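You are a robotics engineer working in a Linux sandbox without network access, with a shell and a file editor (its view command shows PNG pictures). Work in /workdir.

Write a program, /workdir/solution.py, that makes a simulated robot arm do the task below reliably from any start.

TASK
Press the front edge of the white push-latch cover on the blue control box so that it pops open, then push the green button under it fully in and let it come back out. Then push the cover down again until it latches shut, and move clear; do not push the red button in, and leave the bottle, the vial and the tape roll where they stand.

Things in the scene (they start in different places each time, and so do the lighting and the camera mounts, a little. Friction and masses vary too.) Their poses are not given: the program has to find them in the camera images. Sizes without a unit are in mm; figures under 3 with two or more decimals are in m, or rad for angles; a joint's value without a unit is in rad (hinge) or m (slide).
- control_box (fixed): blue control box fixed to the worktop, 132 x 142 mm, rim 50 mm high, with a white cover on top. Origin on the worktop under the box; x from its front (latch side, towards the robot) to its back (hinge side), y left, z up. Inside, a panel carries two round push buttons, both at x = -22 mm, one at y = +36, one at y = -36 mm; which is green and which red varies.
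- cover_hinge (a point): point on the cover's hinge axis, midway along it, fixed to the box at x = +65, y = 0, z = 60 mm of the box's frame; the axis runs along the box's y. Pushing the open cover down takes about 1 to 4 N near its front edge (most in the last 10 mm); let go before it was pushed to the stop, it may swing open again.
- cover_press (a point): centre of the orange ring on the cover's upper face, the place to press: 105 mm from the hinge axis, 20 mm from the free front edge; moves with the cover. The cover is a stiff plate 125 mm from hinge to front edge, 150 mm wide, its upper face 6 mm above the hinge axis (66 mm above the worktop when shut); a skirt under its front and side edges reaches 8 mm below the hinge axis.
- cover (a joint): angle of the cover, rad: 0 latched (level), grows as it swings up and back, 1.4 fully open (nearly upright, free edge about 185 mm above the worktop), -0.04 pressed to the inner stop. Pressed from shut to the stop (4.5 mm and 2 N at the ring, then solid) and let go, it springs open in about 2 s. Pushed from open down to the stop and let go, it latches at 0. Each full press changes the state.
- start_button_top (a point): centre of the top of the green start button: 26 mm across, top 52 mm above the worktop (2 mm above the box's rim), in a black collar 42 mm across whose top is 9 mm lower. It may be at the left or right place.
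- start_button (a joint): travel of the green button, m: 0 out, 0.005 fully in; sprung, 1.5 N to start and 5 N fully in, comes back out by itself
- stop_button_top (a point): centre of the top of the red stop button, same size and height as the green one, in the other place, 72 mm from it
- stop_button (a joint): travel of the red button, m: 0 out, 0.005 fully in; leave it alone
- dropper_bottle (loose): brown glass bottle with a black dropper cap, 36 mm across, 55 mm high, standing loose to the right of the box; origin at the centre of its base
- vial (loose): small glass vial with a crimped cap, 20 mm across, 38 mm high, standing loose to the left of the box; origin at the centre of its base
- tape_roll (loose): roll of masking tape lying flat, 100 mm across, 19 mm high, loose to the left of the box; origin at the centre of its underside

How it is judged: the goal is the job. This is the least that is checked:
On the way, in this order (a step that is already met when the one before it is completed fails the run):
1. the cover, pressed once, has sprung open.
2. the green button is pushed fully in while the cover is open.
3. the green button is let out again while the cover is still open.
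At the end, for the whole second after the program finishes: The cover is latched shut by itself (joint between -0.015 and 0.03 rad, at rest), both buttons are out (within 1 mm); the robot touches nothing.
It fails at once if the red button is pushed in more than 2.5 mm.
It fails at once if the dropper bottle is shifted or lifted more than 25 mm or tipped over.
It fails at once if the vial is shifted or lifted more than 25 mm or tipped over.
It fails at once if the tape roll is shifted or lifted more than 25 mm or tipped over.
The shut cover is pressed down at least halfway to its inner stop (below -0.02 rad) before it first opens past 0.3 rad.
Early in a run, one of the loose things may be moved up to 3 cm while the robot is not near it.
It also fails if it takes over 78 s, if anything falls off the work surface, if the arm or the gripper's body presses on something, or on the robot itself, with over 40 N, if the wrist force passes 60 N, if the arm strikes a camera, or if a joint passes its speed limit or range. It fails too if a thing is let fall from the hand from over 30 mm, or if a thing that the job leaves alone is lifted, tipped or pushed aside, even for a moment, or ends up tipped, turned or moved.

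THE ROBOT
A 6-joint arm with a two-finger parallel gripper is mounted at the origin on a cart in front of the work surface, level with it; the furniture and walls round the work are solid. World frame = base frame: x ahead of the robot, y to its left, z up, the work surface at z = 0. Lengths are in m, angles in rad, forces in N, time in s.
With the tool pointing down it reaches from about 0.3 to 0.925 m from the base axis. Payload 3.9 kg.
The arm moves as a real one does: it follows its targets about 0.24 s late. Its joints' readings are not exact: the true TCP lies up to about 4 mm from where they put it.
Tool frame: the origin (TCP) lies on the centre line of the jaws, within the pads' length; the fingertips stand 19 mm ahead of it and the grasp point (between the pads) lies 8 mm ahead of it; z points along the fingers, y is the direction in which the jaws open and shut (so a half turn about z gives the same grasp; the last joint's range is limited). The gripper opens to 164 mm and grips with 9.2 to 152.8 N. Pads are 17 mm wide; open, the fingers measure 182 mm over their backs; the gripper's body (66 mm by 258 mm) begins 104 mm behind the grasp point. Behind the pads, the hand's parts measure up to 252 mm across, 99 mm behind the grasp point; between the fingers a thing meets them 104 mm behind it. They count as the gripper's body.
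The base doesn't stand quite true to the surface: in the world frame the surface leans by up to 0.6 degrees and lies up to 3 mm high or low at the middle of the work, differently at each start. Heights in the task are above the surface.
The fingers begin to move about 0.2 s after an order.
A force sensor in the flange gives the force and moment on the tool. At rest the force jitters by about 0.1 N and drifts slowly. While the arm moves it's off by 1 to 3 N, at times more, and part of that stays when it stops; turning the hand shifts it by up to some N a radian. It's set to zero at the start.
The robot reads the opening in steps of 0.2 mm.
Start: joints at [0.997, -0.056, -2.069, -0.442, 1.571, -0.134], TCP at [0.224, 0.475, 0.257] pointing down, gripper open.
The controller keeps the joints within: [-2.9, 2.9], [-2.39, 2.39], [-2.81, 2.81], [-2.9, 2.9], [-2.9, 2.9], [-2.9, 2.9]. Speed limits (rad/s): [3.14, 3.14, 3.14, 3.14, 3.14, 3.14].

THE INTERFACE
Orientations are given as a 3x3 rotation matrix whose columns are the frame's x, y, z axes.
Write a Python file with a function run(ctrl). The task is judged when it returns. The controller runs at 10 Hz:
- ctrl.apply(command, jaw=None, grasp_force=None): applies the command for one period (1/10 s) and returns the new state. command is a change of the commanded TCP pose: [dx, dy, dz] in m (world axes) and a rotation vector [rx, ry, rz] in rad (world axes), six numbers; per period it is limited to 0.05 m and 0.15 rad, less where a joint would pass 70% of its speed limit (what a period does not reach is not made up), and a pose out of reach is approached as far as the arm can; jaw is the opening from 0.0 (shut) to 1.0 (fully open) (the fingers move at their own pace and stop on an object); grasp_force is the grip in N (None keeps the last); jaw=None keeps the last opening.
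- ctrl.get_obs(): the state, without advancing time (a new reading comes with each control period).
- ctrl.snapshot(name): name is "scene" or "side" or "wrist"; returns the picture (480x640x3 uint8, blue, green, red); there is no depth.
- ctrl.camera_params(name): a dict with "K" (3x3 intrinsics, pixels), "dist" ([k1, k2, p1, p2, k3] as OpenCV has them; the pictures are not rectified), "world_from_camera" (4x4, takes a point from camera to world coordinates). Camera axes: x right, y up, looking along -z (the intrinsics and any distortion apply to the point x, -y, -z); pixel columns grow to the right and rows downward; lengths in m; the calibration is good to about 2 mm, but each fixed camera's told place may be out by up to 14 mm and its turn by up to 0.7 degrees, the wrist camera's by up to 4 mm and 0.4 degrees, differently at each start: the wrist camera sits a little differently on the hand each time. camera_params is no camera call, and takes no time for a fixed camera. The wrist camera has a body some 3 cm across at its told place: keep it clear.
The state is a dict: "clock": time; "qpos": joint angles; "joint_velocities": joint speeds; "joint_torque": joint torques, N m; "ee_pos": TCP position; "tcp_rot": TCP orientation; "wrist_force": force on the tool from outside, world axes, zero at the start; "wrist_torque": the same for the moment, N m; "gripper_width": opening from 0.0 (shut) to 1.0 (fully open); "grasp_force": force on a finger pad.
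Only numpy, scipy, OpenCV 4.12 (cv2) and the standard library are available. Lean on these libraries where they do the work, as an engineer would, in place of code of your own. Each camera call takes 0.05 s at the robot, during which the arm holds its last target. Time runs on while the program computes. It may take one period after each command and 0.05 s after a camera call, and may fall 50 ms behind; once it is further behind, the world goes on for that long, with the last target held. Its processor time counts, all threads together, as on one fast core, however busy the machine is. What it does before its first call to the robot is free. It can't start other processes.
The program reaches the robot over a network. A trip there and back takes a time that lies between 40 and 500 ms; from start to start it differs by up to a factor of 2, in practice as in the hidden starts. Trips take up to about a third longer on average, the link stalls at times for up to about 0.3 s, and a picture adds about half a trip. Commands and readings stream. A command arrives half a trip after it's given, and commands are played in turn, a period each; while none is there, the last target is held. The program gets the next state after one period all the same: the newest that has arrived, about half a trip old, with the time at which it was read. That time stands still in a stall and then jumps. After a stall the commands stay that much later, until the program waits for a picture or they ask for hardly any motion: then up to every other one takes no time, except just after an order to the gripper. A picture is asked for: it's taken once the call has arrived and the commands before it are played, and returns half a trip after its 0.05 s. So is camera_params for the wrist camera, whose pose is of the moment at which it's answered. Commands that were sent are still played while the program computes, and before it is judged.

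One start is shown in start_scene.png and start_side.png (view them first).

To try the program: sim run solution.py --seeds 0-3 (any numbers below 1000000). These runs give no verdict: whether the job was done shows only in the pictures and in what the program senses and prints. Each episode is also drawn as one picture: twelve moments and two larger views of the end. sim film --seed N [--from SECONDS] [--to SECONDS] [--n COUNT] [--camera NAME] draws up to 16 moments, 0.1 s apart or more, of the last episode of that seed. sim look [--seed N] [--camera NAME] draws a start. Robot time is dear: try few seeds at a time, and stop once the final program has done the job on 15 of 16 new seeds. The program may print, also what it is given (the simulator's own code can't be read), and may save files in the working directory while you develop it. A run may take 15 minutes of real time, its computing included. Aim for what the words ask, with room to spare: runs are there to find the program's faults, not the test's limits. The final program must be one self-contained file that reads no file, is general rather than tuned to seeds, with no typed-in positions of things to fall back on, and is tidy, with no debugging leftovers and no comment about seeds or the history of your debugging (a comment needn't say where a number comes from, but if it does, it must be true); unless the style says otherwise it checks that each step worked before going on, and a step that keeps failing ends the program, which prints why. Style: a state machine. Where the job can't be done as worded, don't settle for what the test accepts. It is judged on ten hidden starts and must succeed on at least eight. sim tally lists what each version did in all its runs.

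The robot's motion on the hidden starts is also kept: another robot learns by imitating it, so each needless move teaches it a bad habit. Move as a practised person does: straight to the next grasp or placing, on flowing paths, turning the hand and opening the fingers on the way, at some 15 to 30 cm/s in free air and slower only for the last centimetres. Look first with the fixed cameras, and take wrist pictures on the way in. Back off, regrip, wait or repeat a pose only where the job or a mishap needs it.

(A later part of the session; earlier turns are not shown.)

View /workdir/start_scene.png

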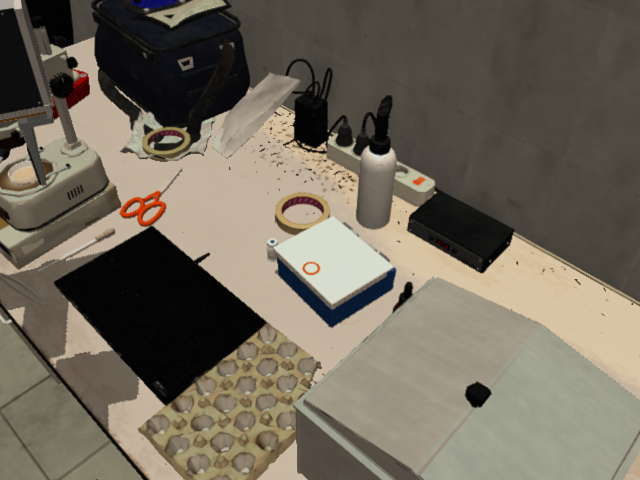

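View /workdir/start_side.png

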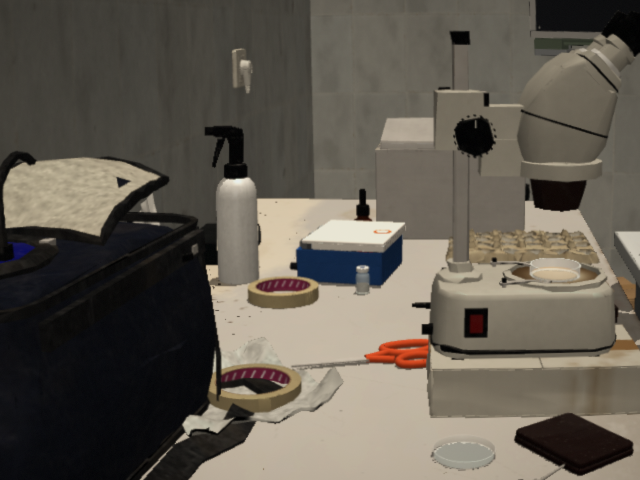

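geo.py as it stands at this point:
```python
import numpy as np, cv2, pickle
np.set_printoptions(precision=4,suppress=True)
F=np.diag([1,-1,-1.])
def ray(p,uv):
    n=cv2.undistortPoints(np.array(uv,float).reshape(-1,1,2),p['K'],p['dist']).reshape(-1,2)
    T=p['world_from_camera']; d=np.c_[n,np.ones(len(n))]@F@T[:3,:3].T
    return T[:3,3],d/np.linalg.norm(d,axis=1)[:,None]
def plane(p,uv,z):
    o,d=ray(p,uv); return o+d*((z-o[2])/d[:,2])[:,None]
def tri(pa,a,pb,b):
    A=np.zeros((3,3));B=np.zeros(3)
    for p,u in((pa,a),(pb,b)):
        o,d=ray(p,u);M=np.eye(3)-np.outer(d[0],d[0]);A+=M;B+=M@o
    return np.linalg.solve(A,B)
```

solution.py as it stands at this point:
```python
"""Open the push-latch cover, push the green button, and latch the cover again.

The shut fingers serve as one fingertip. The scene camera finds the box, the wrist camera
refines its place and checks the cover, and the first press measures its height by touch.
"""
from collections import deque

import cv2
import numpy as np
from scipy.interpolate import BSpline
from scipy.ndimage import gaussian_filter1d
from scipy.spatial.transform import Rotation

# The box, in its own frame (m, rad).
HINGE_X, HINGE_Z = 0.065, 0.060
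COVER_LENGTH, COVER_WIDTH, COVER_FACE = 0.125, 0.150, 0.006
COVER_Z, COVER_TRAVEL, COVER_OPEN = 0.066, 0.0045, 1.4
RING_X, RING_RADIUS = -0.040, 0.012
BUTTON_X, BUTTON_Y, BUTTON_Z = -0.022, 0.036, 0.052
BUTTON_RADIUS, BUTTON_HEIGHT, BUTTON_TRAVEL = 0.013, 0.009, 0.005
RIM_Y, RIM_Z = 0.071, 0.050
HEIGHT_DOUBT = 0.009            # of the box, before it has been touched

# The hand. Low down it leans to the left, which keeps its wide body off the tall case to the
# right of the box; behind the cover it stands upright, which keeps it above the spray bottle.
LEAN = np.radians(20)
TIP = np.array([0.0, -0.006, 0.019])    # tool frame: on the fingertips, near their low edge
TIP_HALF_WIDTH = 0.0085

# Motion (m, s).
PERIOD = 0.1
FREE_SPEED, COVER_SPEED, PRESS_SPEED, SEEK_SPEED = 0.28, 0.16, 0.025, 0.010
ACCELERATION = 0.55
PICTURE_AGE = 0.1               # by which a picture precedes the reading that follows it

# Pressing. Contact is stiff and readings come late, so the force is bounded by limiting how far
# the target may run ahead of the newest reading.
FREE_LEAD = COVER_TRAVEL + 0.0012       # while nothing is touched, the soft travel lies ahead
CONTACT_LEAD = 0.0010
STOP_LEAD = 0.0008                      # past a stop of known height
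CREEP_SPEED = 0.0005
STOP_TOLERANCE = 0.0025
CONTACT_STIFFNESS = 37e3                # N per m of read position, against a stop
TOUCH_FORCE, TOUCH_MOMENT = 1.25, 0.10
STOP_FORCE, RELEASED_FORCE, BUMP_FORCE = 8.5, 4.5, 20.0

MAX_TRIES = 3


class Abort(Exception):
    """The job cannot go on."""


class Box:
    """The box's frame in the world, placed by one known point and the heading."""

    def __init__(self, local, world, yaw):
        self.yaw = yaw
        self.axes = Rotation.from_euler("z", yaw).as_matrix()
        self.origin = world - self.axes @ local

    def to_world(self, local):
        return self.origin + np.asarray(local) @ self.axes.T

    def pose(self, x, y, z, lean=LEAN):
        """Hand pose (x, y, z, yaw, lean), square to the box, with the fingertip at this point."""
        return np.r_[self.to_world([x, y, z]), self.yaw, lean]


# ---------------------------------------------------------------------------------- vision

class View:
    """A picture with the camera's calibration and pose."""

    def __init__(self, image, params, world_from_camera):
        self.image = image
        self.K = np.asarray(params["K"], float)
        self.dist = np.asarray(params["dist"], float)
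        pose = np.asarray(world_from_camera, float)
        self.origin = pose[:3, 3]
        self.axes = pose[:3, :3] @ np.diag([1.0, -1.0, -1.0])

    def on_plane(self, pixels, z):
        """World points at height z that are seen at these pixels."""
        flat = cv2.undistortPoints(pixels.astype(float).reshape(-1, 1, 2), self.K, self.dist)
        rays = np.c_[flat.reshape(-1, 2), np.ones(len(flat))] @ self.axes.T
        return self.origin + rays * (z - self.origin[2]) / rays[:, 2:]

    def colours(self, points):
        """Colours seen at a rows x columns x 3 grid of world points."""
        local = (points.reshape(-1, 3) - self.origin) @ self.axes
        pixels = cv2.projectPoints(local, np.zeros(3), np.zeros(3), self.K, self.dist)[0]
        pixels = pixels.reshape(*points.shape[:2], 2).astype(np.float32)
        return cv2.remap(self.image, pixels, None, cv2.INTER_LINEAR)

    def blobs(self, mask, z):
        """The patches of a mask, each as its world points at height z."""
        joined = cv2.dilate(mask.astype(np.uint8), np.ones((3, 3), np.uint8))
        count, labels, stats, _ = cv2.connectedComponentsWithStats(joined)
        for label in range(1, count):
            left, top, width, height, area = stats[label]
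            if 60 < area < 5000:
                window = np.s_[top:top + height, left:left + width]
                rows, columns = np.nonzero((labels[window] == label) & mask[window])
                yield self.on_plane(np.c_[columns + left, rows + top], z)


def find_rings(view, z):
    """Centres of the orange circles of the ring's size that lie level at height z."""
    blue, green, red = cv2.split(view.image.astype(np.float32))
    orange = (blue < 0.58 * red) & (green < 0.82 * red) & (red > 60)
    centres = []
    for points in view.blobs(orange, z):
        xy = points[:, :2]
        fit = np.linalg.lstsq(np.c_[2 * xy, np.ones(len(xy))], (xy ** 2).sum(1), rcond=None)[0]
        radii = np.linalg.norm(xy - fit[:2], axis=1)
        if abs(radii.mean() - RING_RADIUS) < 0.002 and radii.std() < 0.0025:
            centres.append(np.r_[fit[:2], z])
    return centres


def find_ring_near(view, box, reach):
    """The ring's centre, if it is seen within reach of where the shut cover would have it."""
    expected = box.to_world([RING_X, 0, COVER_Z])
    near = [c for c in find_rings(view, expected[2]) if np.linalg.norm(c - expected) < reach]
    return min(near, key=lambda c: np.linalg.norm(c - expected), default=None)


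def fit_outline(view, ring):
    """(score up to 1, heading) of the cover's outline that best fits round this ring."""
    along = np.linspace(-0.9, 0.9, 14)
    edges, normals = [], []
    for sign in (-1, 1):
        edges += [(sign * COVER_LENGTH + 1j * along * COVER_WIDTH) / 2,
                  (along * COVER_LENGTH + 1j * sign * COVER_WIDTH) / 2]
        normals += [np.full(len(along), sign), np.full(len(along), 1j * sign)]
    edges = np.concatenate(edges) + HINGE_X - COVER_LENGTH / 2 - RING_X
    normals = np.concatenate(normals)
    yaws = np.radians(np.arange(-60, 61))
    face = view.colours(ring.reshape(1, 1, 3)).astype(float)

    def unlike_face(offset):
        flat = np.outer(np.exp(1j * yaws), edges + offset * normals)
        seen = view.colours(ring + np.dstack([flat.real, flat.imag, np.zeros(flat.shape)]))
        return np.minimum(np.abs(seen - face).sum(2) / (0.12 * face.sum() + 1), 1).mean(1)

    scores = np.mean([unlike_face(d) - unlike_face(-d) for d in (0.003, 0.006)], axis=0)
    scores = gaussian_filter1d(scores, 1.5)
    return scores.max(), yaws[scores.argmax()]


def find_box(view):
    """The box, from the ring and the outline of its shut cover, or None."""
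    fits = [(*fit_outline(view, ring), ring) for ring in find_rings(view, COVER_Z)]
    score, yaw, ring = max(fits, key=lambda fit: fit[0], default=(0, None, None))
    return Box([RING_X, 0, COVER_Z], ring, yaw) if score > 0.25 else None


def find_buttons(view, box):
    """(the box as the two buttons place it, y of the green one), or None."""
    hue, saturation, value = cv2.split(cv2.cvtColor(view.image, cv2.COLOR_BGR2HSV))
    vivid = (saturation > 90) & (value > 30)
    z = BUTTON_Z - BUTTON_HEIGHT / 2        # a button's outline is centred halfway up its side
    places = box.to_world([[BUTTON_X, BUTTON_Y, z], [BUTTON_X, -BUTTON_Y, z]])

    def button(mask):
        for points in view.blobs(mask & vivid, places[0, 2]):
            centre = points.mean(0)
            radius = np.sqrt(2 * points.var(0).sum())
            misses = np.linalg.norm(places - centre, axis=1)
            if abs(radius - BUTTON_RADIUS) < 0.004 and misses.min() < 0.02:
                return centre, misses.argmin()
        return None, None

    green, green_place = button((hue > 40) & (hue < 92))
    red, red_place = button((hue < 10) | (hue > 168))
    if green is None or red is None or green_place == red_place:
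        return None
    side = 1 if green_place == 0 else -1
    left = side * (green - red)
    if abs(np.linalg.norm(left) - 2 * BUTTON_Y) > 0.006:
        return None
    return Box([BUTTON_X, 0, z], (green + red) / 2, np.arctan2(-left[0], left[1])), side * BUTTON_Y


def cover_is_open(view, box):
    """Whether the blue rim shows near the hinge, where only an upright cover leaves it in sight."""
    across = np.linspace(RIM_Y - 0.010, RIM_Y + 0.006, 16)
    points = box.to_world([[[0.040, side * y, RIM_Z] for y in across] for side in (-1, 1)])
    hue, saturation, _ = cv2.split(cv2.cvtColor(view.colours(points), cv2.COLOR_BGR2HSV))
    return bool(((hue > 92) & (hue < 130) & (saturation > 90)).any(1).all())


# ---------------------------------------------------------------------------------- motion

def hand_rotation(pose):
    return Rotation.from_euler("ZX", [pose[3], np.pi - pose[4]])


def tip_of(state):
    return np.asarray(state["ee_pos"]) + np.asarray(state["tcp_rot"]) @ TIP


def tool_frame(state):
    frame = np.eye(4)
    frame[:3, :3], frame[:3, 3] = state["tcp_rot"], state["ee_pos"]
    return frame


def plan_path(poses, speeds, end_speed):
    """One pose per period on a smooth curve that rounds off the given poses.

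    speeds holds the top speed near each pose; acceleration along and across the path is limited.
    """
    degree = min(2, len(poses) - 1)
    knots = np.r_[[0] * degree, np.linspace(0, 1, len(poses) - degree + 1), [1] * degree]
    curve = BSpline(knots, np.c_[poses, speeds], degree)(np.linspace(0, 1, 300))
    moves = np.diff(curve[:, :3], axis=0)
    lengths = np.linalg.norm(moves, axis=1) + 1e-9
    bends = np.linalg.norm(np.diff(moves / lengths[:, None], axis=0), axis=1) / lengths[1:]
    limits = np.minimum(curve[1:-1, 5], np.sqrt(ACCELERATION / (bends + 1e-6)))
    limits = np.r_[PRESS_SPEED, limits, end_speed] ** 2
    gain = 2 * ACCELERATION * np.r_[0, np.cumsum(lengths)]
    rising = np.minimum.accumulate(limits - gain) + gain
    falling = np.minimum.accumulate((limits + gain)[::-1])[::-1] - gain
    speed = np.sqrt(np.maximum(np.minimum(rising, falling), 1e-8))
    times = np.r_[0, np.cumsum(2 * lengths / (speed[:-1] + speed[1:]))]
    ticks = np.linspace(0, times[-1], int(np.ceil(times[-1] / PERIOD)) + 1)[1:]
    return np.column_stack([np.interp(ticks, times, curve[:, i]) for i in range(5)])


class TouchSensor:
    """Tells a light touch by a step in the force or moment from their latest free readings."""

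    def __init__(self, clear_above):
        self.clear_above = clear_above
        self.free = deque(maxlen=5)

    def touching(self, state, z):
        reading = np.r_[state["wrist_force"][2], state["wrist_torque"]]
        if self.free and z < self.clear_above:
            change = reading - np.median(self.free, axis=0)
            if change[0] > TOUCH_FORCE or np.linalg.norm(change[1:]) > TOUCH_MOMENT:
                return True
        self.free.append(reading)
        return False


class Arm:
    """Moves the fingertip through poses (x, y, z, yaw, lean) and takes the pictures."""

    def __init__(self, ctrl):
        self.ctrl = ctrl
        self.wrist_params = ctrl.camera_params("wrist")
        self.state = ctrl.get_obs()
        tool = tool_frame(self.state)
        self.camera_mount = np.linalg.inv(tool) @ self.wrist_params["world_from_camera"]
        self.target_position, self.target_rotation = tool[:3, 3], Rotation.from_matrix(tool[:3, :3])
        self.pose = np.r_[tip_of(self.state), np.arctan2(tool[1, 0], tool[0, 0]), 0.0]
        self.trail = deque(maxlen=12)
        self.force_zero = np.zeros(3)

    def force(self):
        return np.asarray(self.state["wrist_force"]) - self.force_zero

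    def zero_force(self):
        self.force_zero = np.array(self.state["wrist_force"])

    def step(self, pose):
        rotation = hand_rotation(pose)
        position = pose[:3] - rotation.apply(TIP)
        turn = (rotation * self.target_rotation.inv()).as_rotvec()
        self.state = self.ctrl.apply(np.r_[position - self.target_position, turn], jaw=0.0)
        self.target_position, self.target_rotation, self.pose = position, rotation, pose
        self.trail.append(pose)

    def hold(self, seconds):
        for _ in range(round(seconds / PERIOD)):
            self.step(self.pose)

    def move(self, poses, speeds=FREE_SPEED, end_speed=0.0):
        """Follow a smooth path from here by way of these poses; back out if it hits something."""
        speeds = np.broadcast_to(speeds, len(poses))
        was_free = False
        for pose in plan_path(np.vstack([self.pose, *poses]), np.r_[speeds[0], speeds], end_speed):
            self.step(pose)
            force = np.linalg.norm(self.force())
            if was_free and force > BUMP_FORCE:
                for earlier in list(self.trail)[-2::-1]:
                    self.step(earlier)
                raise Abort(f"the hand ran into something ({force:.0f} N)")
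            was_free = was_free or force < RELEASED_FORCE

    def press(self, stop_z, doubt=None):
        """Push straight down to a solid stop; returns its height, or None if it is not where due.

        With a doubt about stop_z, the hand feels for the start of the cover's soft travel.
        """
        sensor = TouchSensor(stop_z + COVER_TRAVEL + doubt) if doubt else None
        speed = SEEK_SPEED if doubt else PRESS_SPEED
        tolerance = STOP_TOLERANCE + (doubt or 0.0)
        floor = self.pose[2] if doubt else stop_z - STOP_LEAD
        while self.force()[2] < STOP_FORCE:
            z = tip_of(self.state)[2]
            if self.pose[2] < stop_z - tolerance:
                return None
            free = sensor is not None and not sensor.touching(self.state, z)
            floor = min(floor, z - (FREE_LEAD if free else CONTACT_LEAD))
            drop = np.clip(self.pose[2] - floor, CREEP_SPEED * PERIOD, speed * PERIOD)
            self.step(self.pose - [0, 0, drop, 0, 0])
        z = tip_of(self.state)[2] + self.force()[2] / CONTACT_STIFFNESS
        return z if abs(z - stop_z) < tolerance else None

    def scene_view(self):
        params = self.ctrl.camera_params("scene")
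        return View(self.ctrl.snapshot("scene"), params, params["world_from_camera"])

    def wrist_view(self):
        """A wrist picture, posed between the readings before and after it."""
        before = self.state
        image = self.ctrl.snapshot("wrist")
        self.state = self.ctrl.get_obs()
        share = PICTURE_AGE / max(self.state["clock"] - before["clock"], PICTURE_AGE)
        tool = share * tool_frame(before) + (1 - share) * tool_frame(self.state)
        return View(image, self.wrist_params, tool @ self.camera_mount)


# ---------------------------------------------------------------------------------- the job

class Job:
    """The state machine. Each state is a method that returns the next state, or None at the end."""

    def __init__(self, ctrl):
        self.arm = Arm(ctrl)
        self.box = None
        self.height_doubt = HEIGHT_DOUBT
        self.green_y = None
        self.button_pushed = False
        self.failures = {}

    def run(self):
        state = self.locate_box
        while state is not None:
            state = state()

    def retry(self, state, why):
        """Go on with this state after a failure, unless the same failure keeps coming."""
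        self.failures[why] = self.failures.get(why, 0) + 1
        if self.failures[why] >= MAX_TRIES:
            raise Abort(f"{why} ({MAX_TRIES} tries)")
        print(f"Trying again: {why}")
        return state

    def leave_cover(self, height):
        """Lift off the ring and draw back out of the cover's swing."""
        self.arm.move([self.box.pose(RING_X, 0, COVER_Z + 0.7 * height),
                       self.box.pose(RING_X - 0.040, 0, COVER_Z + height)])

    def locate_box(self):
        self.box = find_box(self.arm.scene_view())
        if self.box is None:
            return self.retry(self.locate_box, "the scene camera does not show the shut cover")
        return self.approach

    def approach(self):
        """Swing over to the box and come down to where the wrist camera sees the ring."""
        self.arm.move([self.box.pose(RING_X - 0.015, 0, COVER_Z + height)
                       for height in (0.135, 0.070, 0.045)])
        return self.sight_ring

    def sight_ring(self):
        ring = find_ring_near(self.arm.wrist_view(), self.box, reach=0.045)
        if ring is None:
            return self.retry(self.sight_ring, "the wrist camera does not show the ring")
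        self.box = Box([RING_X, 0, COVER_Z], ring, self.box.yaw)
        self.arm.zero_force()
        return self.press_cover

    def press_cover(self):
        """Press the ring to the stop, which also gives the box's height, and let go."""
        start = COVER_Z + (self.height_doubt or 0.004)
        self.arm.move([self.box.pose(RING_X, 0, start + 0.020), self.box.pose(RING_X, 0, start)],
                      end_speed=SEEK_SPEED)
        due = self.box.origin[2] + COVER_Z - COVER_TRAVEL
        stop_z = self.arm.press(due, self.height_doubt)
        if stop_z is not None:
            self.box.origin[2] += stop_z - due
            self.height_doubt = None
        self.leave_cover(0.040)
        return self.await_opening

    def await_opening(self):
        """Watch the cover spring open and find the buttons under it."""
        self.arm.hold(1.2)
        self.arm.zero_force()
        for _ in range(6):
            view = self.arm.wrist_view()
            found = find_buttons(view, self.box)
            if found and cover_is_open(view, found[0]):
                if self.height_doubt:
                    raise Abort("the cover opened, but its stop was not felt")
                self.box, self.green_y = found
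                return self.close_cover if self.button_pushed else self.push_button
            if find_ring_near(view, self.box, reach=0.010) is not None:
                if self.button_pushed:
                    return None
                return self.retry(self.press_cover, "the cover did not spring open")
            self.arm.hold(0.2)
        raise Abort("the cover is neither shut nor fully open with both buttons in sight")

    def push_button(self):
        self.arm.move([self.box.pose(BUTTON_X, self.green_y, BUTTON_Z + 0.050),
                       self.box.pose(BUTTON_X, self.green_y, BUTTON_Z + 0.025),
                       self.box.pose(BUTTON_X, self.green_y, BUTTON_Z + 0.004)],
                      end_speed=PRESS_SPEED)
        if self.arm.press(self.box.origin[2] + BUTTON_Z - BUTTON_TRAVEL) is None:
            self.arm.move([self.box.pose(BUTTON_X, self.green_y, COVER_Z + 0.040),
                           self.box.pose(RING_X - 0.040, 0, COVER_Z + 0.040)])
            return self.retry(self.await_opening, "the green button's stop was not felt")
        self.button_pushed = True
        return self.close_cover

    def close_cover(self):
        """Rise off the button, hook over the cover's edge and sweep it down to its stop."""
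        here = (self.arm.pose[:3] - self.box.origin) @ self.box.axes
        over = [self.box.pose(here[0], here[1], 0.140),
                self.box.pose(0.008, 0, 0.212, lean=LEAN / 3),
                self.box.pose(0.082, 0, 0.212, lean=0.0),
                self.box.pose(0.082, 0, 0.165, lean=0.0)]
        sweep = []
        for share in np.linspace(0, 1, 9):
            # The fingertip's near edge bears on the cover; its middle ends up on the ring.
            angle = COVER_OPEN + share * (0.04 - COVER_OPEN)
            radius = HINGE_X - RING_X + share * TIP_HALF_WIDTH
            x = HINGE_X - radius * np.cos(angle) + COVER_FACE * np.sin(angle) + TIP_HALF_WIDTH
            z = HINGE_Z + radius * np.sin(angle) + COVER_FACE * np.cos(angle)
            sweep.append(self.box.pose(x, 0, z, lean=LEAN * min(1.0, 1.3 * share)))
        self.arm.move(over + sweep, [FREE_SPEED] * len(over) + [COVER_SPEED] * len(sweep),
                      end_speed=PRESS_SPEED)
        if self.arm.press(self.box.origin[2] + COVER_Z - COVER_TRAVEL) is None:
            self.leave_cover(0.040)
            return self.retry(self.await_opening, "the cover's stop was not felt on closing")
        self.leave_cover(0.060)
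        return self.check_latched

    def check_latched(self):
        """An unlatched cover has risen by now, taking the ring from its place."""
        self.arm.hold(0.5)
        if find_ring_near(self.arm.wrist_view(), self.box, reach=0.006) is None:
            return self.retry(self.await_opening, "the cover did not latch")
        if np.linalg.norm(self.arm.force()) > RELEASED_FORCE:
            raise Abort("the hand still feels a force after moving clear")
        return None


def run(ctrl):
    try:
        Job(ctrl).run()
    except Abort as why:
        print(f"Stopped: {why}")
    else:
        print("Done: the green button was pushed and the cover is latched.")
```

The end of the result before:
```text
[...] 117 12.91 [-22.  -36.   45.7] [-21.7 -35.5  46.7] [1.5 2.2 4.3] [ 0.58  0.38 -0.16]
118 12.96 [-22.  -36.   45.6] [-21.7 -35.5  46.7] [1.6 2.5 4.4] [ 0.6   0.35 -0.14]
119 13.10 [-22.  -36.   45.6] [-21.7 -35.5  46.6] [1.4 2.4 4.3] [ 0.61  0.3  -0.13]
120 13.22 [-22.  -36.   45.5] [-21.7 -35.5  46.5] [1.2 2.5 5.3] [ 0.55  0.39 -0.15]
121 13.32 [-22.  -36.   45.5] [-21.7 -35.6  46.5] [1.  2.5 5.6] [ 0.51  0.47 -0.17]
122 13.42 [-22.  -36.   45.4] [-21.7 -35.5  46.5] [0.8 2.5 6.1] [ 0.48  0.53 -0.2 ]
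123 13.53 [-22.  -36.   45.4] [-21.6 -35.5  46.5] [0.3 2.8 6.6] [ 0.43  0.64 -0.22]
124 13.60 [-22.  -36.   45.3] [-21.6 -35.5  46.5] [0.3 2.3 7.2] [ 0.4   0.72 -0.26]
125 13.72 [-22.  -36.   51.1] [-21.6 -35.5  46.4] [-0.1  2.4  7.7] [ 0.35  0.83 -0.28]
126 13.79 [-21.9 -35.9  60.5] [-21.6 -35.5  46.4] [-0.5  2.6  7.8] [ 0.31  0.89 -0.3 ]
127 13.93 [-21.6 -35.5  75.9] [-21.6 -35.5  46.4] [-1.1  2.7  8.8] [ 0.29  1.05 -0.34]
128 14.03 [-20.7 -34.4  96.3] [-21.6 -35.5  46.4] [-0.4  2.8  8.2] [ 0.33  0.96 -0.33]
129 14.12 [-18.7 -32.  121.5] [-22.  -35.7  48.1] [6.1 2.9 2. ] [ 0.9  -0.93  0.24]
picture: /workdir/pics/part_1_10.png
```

```bash
cd /workdir; sed -i 's/CREEP_SPEED = 0.0005/CREEP_SPEED = 0.0008/' solution.py
cat > a6.py <<'E'
import glob,sys
from geo import *; import solution as S
out=[]
for f in sorted(glob.glob('d/r_*.pkl')):
    L,P,E=pickle.load(open(f,'rb'));V=[]
    for t,d in P:
        v=S.View.__new__(S.View);v.__dict__=d;V.append(v)
    sc=max(S.fit_outline(V[0],r)[0] for r in S.find_rings(V[0],.066))
    box=S.Box([0,0,0],E[-1][5],E[-1][6]);txt=''
    for v in V[1],V[-1]:
        r=S.find_ring_near(v,box,.02);a=np.linspace(0,6.28,24)
        c=v.colours((r+.012*np.c_[np.cos(a),np.sin(a),0*a])[None])[0].astype(float)
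        txt+=' miss %.1f b/r %.2f g/r %.2f'%(1e3*np.linalg.norm(r-box.to_world([-.04,0,.066])),(c[:,0]/c[:,2]).max(),(c[:,1]/c[:,2]).max())
    h=cv2.cvtColor(V[2].colours(box.to_world([[[-.022,.036,.05],[-.022,-.036,.05]]])),cv2.COLOR_BGR2HSV)[0]
    print(f,'%.2f'%sc,txt,h.tolist())
    out.append(np.hstack([v.image[:320,130:450] for v in (V[1],V[2],V[-1])]))
while len(out)%2: out.append(out[0]*0)
cv2.imwrite('m.png',np.vstack([np.hstack(out[i:i+2]) for i in range(0,len(out),2)]))
E
python3 a6.py
cat solution.py > f.py; cat >> f.py <<'E'

_p=Arm.press; _n=[0]
def _press(s,z,d=None):
    _n[0]+=1; print('press',_n[0],s.state['clock'])
    if _n[0]==1: s.hold(.5); return None
    if _n[0]==3: s.hold(.5); return None
    if _n[0]==5: s.hold(.5); return z
    return _p(s,z,d)
Arm.press=_press
E
sim run f.py --seeds 2
```

View /workdir/m.png

View /workdir/pics/part_1_10.png

```text
d/r_84294676.pkl 0.82  miss 0.8 b/r 0.01 g/r 0.44 miss 0.4 b/r 0.01 g/r 0.45 [[2, 241, 238], [69, 220, 167]]
d/r_89452102.pkl 0.61  miss 6.7 b/r 0.00 g/r 0.57 miss 0.4 b/r 0.00 g/r 0.57 [[69, 215, 102], [2, 245, 152]]
d/r_96047337.pkl 0.87  miss 0.9 b/r 0.00 g/r 0.62 miss 0.3 b/r 0.04 g/r 0.66 [[2, 206, 243], [69, 204, 175]]
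d/r_96240382.pkl 0.79  miss 0.1 b/r 0.23 g/r 0.57 miss 0.5 b/r 0.18 g/r 0.60 [[66, 184, 190], [2, 198, 247]]
d/r_99369270.pkl 0.92  miss 0.5 b/r 0.03 g/r 0.45 miss 0.7 b/r 0.02 g/r 0.57 [[2, 222, 232], [67, 182, 172]]
seed 2: ran (31.17 s)
  peaks (forces smoothed over 0.04 s; joint_speed as a share of its limit): {'wrist_N': 14.32, 'joint_speed': 0.17}
  printed:
    press 1 3.7333
    Trying again: the cover did not spring open
    press 2 6.8833
    press 3 12.8333
    Trying again: the green button's stop was not felt
    press 4 16.7917
    press 5 20.9917
    Trying again: the cover did not latch
    press 6 27.0583
    Done: the green button was pushed and the cover is latched.
seed 2 drawn, picture: /workdir/pics/film_8_2.png
1 run
```

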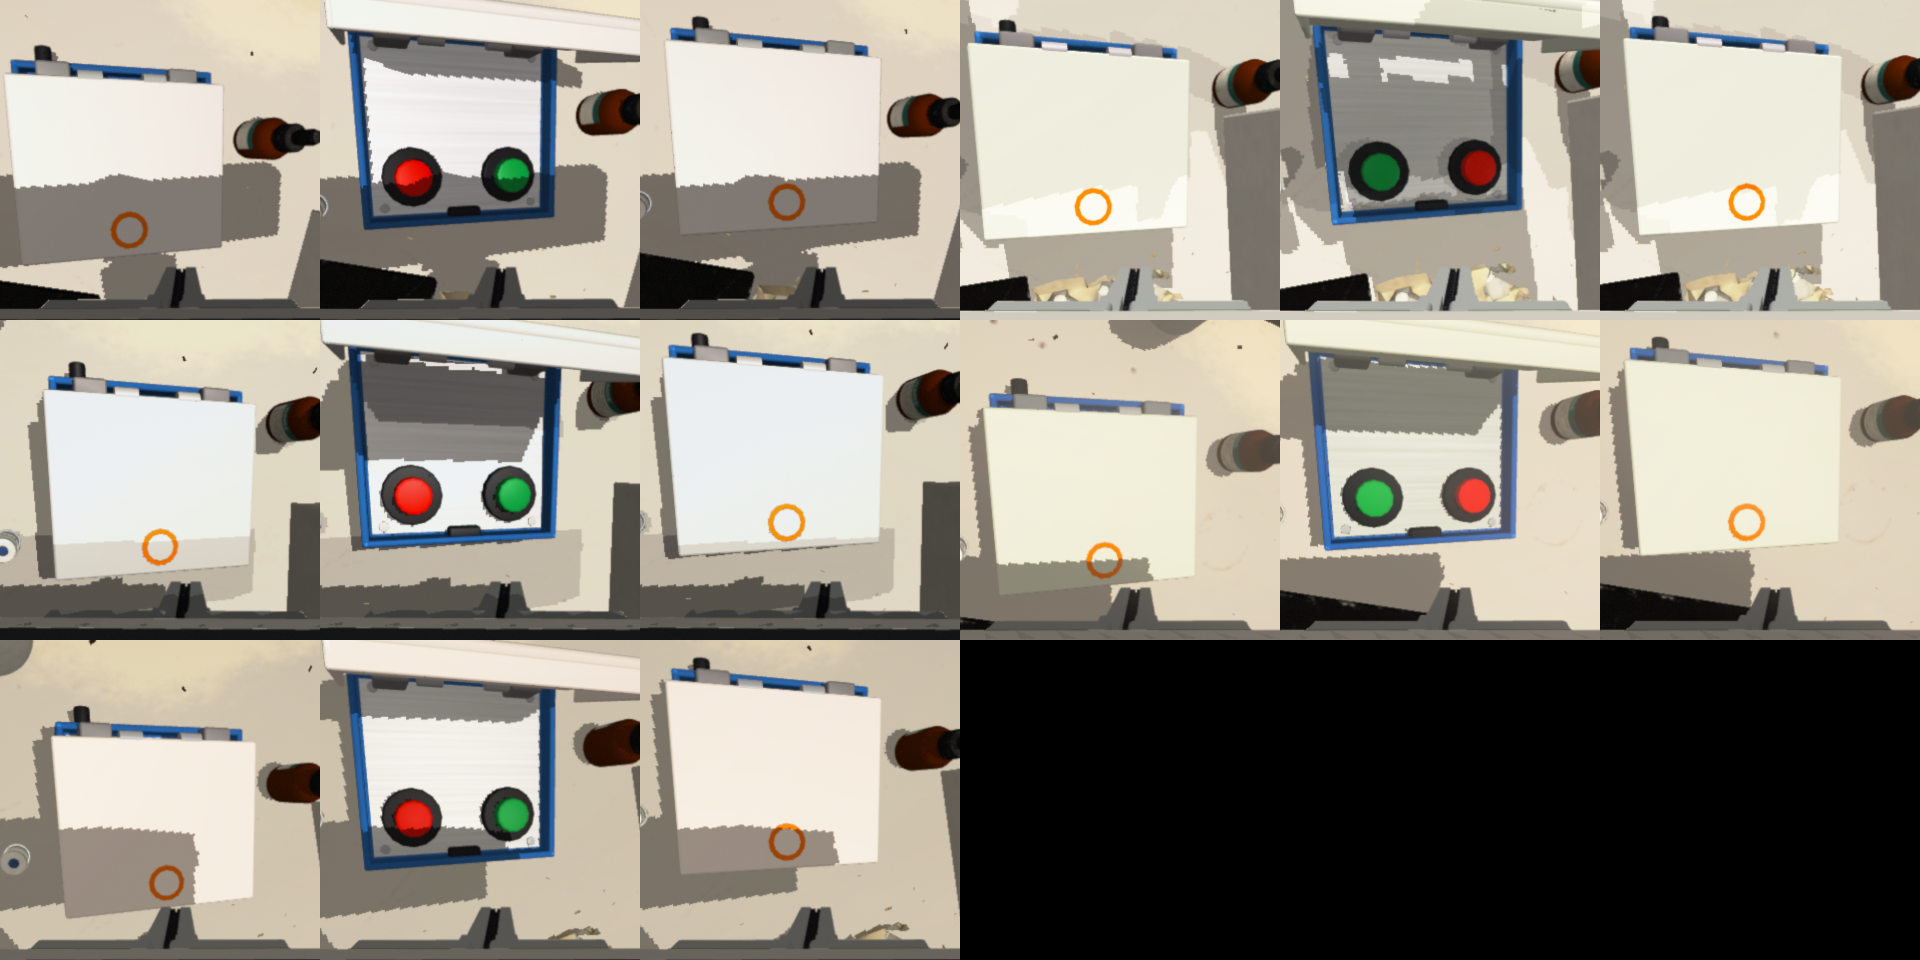

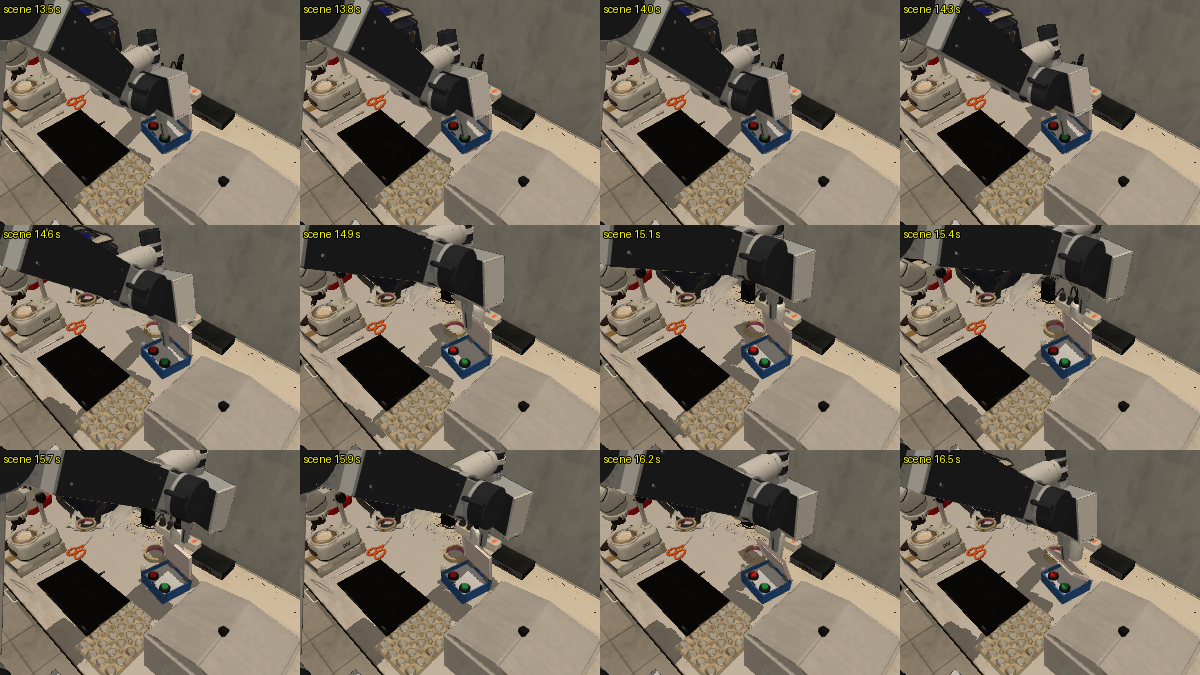

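```bash
cd /workdir; python3 - <<'E'
from geo import *; import solution as S
L,P,E=pickle.load(open('d/r_96240382.pkl','rb'));v=S.View.__new__(S.View);v.__dict__=P[2][1];box=S.Box([0,0,0],E[-1][5],E[-1][6])
h=lambda p:cv2.cvtColor(v.colours(box.to_world([p])),cv2.COLOR_BGR2HSV)[0].tolist()
print(h([[-.022+.018,-.036,.043],[-.022,-.036+.018,.043],[-.04,-.036,.043]]))
print(h([[.04,-y,.05] for y in np.linspace(.061,.077,8)]))
E
for s in $(seq 40 99); do f=$(sim look --seed $s --camera scene | awk '{print $2}'); mv $f looks/s$s.png; done
cat > t2.py <<'E'
from geo import *; import solution as S
D=pickle.load(open('d/p_94051341.pkl','rb')); s0,p=D['scene']
sift=cv2.SIFT_create(3000,contrastThreshold=.01); k0,d0=sift.detectAndCompute(s0,None);R_=[]
for i in range(100):
    im=cv2.imread(f'looks/s{i}.png'); k,d=sift.detectAndCompute(im,None)
    m=[a for a,b in cv2.BFMatcher().knnMatch(d0,d,k=2) if a.distance<.75*b.distance]
    W=plane(p,[k0[a.queryIdx].pt for a in m],0.0); U=np.array([k[a.trainIdx].pt for a in m])
    ok,rv,tv,inl=cv2.solvePnPRansac(W,U,p['K'],p['dist'],reprojectionError=1.5,iterationsCount=1000)
    R=cv2.Rodrigues(rv)[0];T=np.eye(4);T[:3,:3]=R.T@F;T[:3,3]=-R.T@tv.ravel()
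    v=S.View(im,p,T);sc=sorted([S.fit_outline(v,r)[0] for r in S.find_rings(v,.066)]+[0,0])[::-1];b=S.find_box(v)
    if b is None: print('miss',i);continue
    R_.append([i,sc[0],sc[1],*b.origin[:2],np.degrees(b.yaw)])
R_=np.array(R_);print(len(R_),R_.min(0),R_.max(0));print(R_[R_[:,1].argsort()[:4]],R_[R_[:,4].argsort()[:4]])
E
python3 t2.py
```

```text
[[13, 42, 86], [14, 35, 81], [9, 41, 80]]
[[110, 58, 96], [110, 58, 97], [110, 101, 131], [109, 136, 182], [130, 4, 187], [21, 38, 231], [21, 35, 231], [21, 35, 231]]
miss 70
99 [  0.       0.2526   0.       0.561    0.1195 -18.    ] [99.      0.9318  0.      0.6156  0.274  16.    ]
[[ 94.       0.2526   0.       0.578    0.2358 -17.    ]
 [ 44.       0.3089   0.       0.5681   0.1596  15.    ]
 [ 56.       0.5855   0.       0.6047   0.1195   7.    ]
 [ 68.       0.6252   0.       0.5909   0.2529   3.    ]] [[56.      0.5855  0.      0.6047  0.1195  7.    ]
 [25.      0.787   0.      0.5713  0.1207 -6.    ]
 [80.      0.9129  0.      0.6006  0.1243  2.    ]
 [60.      0.894   0.      0.58    0.1264 16.    ]]
```

```bash
cd /workdir; python3 -c "
import cv2,numpy as np
cv2.imwrite('m.png',cv2.resize(np.hstack([cv2.imread(f'looks/s{i}.png')[150:370,210:450] for i in (70,94,44,56)]),None,fx=2,fy=2,interpolation=0))"
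```

View /workdir/m.png

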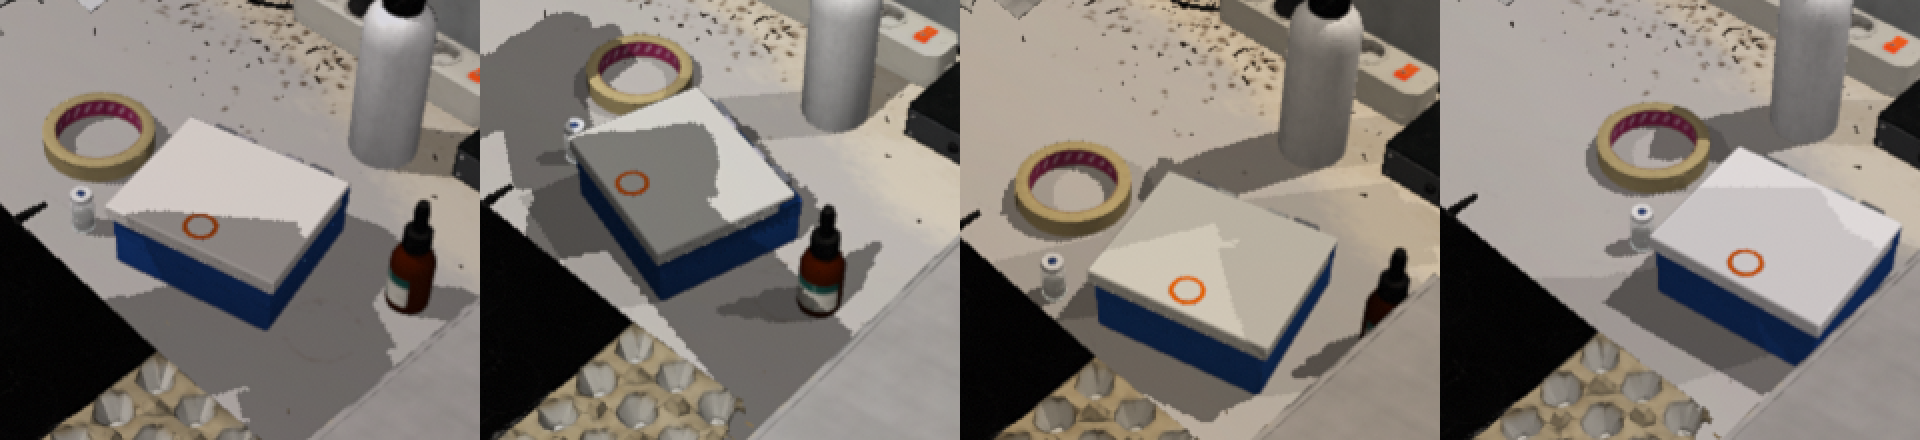

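```bash
cd /workdir; cp solution.py old.py; python3 - <<'E'
s=open('solution.py').read()
a=s.index("def fit_outline");b=s.index("def find_box")
s=s[:a]+'''def is_blue(colours):
    hue, saturation, _ = cv2.split(cv2.cvtColor(colours, cv2.COLOR_BGR2HSV))
    return (hue > 92) & (hue < 130) & (saturation > 70)


def fit_outline(view, ring):
    """(score up to 1, heading) of the box that best fits round this ring.

    The score is the contrast across the cover's edges times the blue share of the front wall.
    """
    yaws = np.radians(np.arange(-60, 61))

    def seen(points, z):
        """Colours for each heading at box-frame points, given as x + iy."""
        flat = np.outer(np.exp(1j * yaws), points - RING_X)
        rise = np.full(flat.shape, z - COVER_Z)
        return view.colours(ring + np.dstack([flat.real, flat.imag, rise]))

    along = np.linspace(-0.9, 0.9, 14)
    edges, normals = [], []
    for sign in (-1, 1):
        edges += [(sign * COVER_LENGTH + 1j * along * COVER_WIDTH) / 2,
                  (along * COVER_LENGTH + 1j * sign * COVER_WIDTH) / 2]
        normals += [np.full(len(along), sign), np.full(len(along), 1j * sign)]
    edges = np.concatenate(edges) + HINGE_X - COVER_LENGTH / 2
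    normals = np.concatenate(normals)

    def contrast(offset):
        inside, outside = (seen(edges + d * normals, COVER_Z).astype(float)
                           for d in (-offset, offset))
        return np.minimum(np.abs(inside - outside).sum(2) / (0.15 * inside.sum(2) + 1), 1).mean(1)

    scores = gaussian_filter1d((contrast(0.003) + contrast(0.006)) / 2, 1.5)
    scores *= is_blue(seen(RIM_X + 0.8j * along * RIM_Y, RIM_Z / 2)).mean(1)
    return scores.max(), yaws[scores.argmax()]


'''+s[b:]
s=s.replace("RIM_Y, RIM_Z = 0.071, 0.050","RIM_X, RIM_Y, RIM_Z = -0.066, 0.071, 0.050")
s=s.replace('''    hue, saturation, _ = cv2.split(cv2.cvtColor(view.colours(points), cv2.COLOR_BGR2HSV))
    return bool(((hue > 92) & (hue < 130) & (saturation > 90)).any(1).all())
''','''    return bool(is_blue(view.colours(points)).any(1).all())
''')
s=s.replace("RING_X - 0.015, 0, COVER_Z + height","RING_X - 0.027, 0, COVER_Z + height")
open('solution.py','w').write(s)
E
cat > t3.py <<'E'
from geo import *; import solution as S, old as O, os, time
from scipy.spatial.transform import Rotation as Ro
D=pickle.load(open('d/p_94051341.pkl','rb')); s0,p=D['scene']
sift=cv2.SIFT_create(3000,contrastThreshold=.01); k0,d0=sift.detectAndCompute(s0,None);R_=[];rg=np.random.default_rng(0);out=[]
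u=lambda:(lambda x:x/np.linalg.norm(x))(rg.normal(size=3))
for i in range(len(os.listdir('looks'))):
    im=cv2.imread(f'looks/s{i}.png'); k,d=sift.detectAndCompute(im,None)
    m=[a for a,b in cv2.BFMatcher().knnMatch(d0,d,k=2) if a.distance<.75*b.distance]
    W=plane(p,[k0[a.queryIdx].pt for a in m],0.0); U=np.array([k[a.trainIdx].pt for a in m])
    ok,rv,tv,inl=cv2.solvePnPRansac(W,U,p['K'],p['dist'],reprojectionError=1.5,iterationsCount=1000)
    R=cv2.Rodrigues(rv)[0];T=np.eye(4);T[:3,:3]=R.T@F;T[:3,3]=-R.T@tv.ravel()
    v=S.View(im,p,T);ref=O.find_box(v) or S.find_box(v)
    if ref is None: print('noref',i);continue
    for j in range(4):
        T2=T.copy();T2[:3,3]+=.014*u();T2[:3,:3]=Ro.from_rotvec(.0122*u()).as_matrix()@T[:3,:3]
        v=S.View(im,p,T2);sc=sorted([S.fit_outline(v,r)[0] for r in S.find_rings(v,.066)]+[0,0])[::-1];t=time.time();b=S.find_box(v);t=time.time()-t
        if b is None: print('miss',i,sc);continue
        R_.append([i,sc[0],sc[1],np.linalg.norm(b.origin-ref.origin),np.degrees(b.yaw-ref.yaw),t])
R_=np.array(R_);print(len(R_),R_.min(0),R_.max(0));print(R_[R_[:,1].argsort()[:4]],R_[np.abs(R_[:,4]).argsort()[-6:]])
E
for s in $(seq 100 159); do f=$(sim look --seed $s --camera scene | awk '{print $2}'); mv $f looks/s$s.png; done; python3 t3.py
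```

```text
miss 18 [np.float64(0.2397964668394188), 0, 0]
miss 22 [0, 0, np.float64(0.0)]
miss 22 [0, 0, np.float64(0.0)]
miss 22 [0, 0, np.float64(0.0)]
miss 22 [0, 0, np.float64(0.0)]
miss 28 [np.float64(0.242879416797367), 0, 0]
miss 28 [np.float64(0.2077391966458761), 0, 0]
miss 28 [np.float64(0.24980354592273166), 0, 0]
miss 31 [0, 0, np.float64(0.0)]
miss 31 [0, 0, np.float64(0.0)]
miss 31 [0, 0, np.float64(0.0)]
miss 31 [0, 0, np.float64(0.0)]
miss 34 [0, 0, np.float64(0.0)]
miss 34 [0, 0, np.float64(0.0)]
miss 34 [0, 0, np.float64(0.0)]
miss 34 [0, 0, np.float64(0.0)]
miss 37 [np.float64(0.1879804428032116), 0, 0]
miss 37 [np.float64(0.21051053198953196), 0, 0]
miss 37 [np.float64(0.1744821750710982), 0, 0]
miss 37 [np.float64(0.2040092594575935), 0, 0]
miss 43 [np.float64(0.08901379444156968), 0, 0]
miss 43 [np.float64(0.123642282609711), 0, 0]
miss 43 [np.float64(0.12683493930198522), 0, 0]
miss 43 [np.float64(0.08867026087445895), 0, 0]
miss 55 [0, 0, np.float64(0.0)]
miss 55 [0, 0, np.float64(0.0)]
miss 55 [0, 0, np.float64(0.0)]
miss 55 [0, 0, np.float64(0.0)]
miss 61 [0, 0, np.float64(0.0)]
miss 61 [0, 0, np.float64(0.0)]
miss 61 [0, 0, np.float64(0.0)]
miss 61 [0, 0, np.float64(0.0)]
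miss 85 [np.float64(0.06915108044485435), 0, 0]
miss 85 [np.float64(0.18596435578497728), 0, 0]
miss 85 [np.float64(0.11988376978146643), 0, 0]
miss 85 [np.float64(0.20097993460118194), 0, 0]
miss 98 [0, 0, np.float64(0.0)]
miss 98 [0, 0, np.float64(0.0)]
miss 98 [0, 0, np.float64(0.0)]
miss 98 [0, 0, np.float64(0.0)]
miss 105 [0, 0, np.float64(0.0)]
miss 105 [0, 0, np.float64(0.0)]
miss 105 [0, 0, np.float64(0.0)]
miss 105 [0, 0, np.float64(0.0)]
miss 112 [np.float64(0.24298024635409723), 0, 0]
miss 112 [np.float64(0.24723687323850252), 0, 0]
miss 112 [np.float64(0.2182626850622579), 0, 0]
miss 112 [np.float64(0.23433889202524502), 0, 0]
miss 125 [0, 0, np.float64(0.0)]
miss 125 [np.float64(0.03343461605000536), 0, 0]
miss 125 [0, 0, np.float64(0.0)]
miss 125 [0, 0, np.float64(0.0)]
miss 130 [0, 0, np.float64(0.0)]
miss 130 [0, 0, np.float64(0.0)]
miss 130 [0, 0, np.float64(0.0)]
miss 130 [0, 0, np.float64(0.0)]
miss 146 [0, 0, np.float64(0.0)]
miss 146 [0, 0, np.float64(0.0)]
miss 146 [0, 0, np.float64(0.0)]
miss 146 [0, 0, np.float64(0.0)]
miss 152 [np.float64(0.13313628607215006), 0, 0]
miss 152 [np.float64(0.1400662634344648), 0, 0]
miss 152 [np.float64(0.20734189535766107), 0, 0]
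miss 152 [np.float64(0.2064572523908039), 0, 0]
miss 159 [0, 0, np.float64(0.0)]
miss 159 [np.float64(0.03624928268024483), 0, 0]
miss 159 [0, 0, np.float64(0.0)]
miss 159 [np.float64(0.0378660803455381), 0, 0]
572 [  0.       0.2525   0.       0.0005 -13.       0.005 ] [158.       0.9921   0.       0.0378   8.       0.0117]
[[18.      0.2525  0.      0.0213 -7.      0.006 ]
 [18.      0.271   0.      0.0069 -8.      0.0064]
 [28.      0.272   0.      0.0173  8.      0.0063]
 [18.      0.2726  0.      0.0051 -9.      0.0068]] [[141.       0.374    0.       0.0185 -10.       0.006 ]
 [ 29.       0.3095   0.       0.0211 -10.       0.006 ]
 [ 58.       0.302    0.       0.0127 -10.       0.006 ]
 [ 58.       0.2909   0.       0.0363 -11.       0.0058]
 [ 40.       0.3278   0.       0.0311 -11.       0.0052]
 [ 89.       0.3054   0.       0.023  -13.       0.0055]]
```

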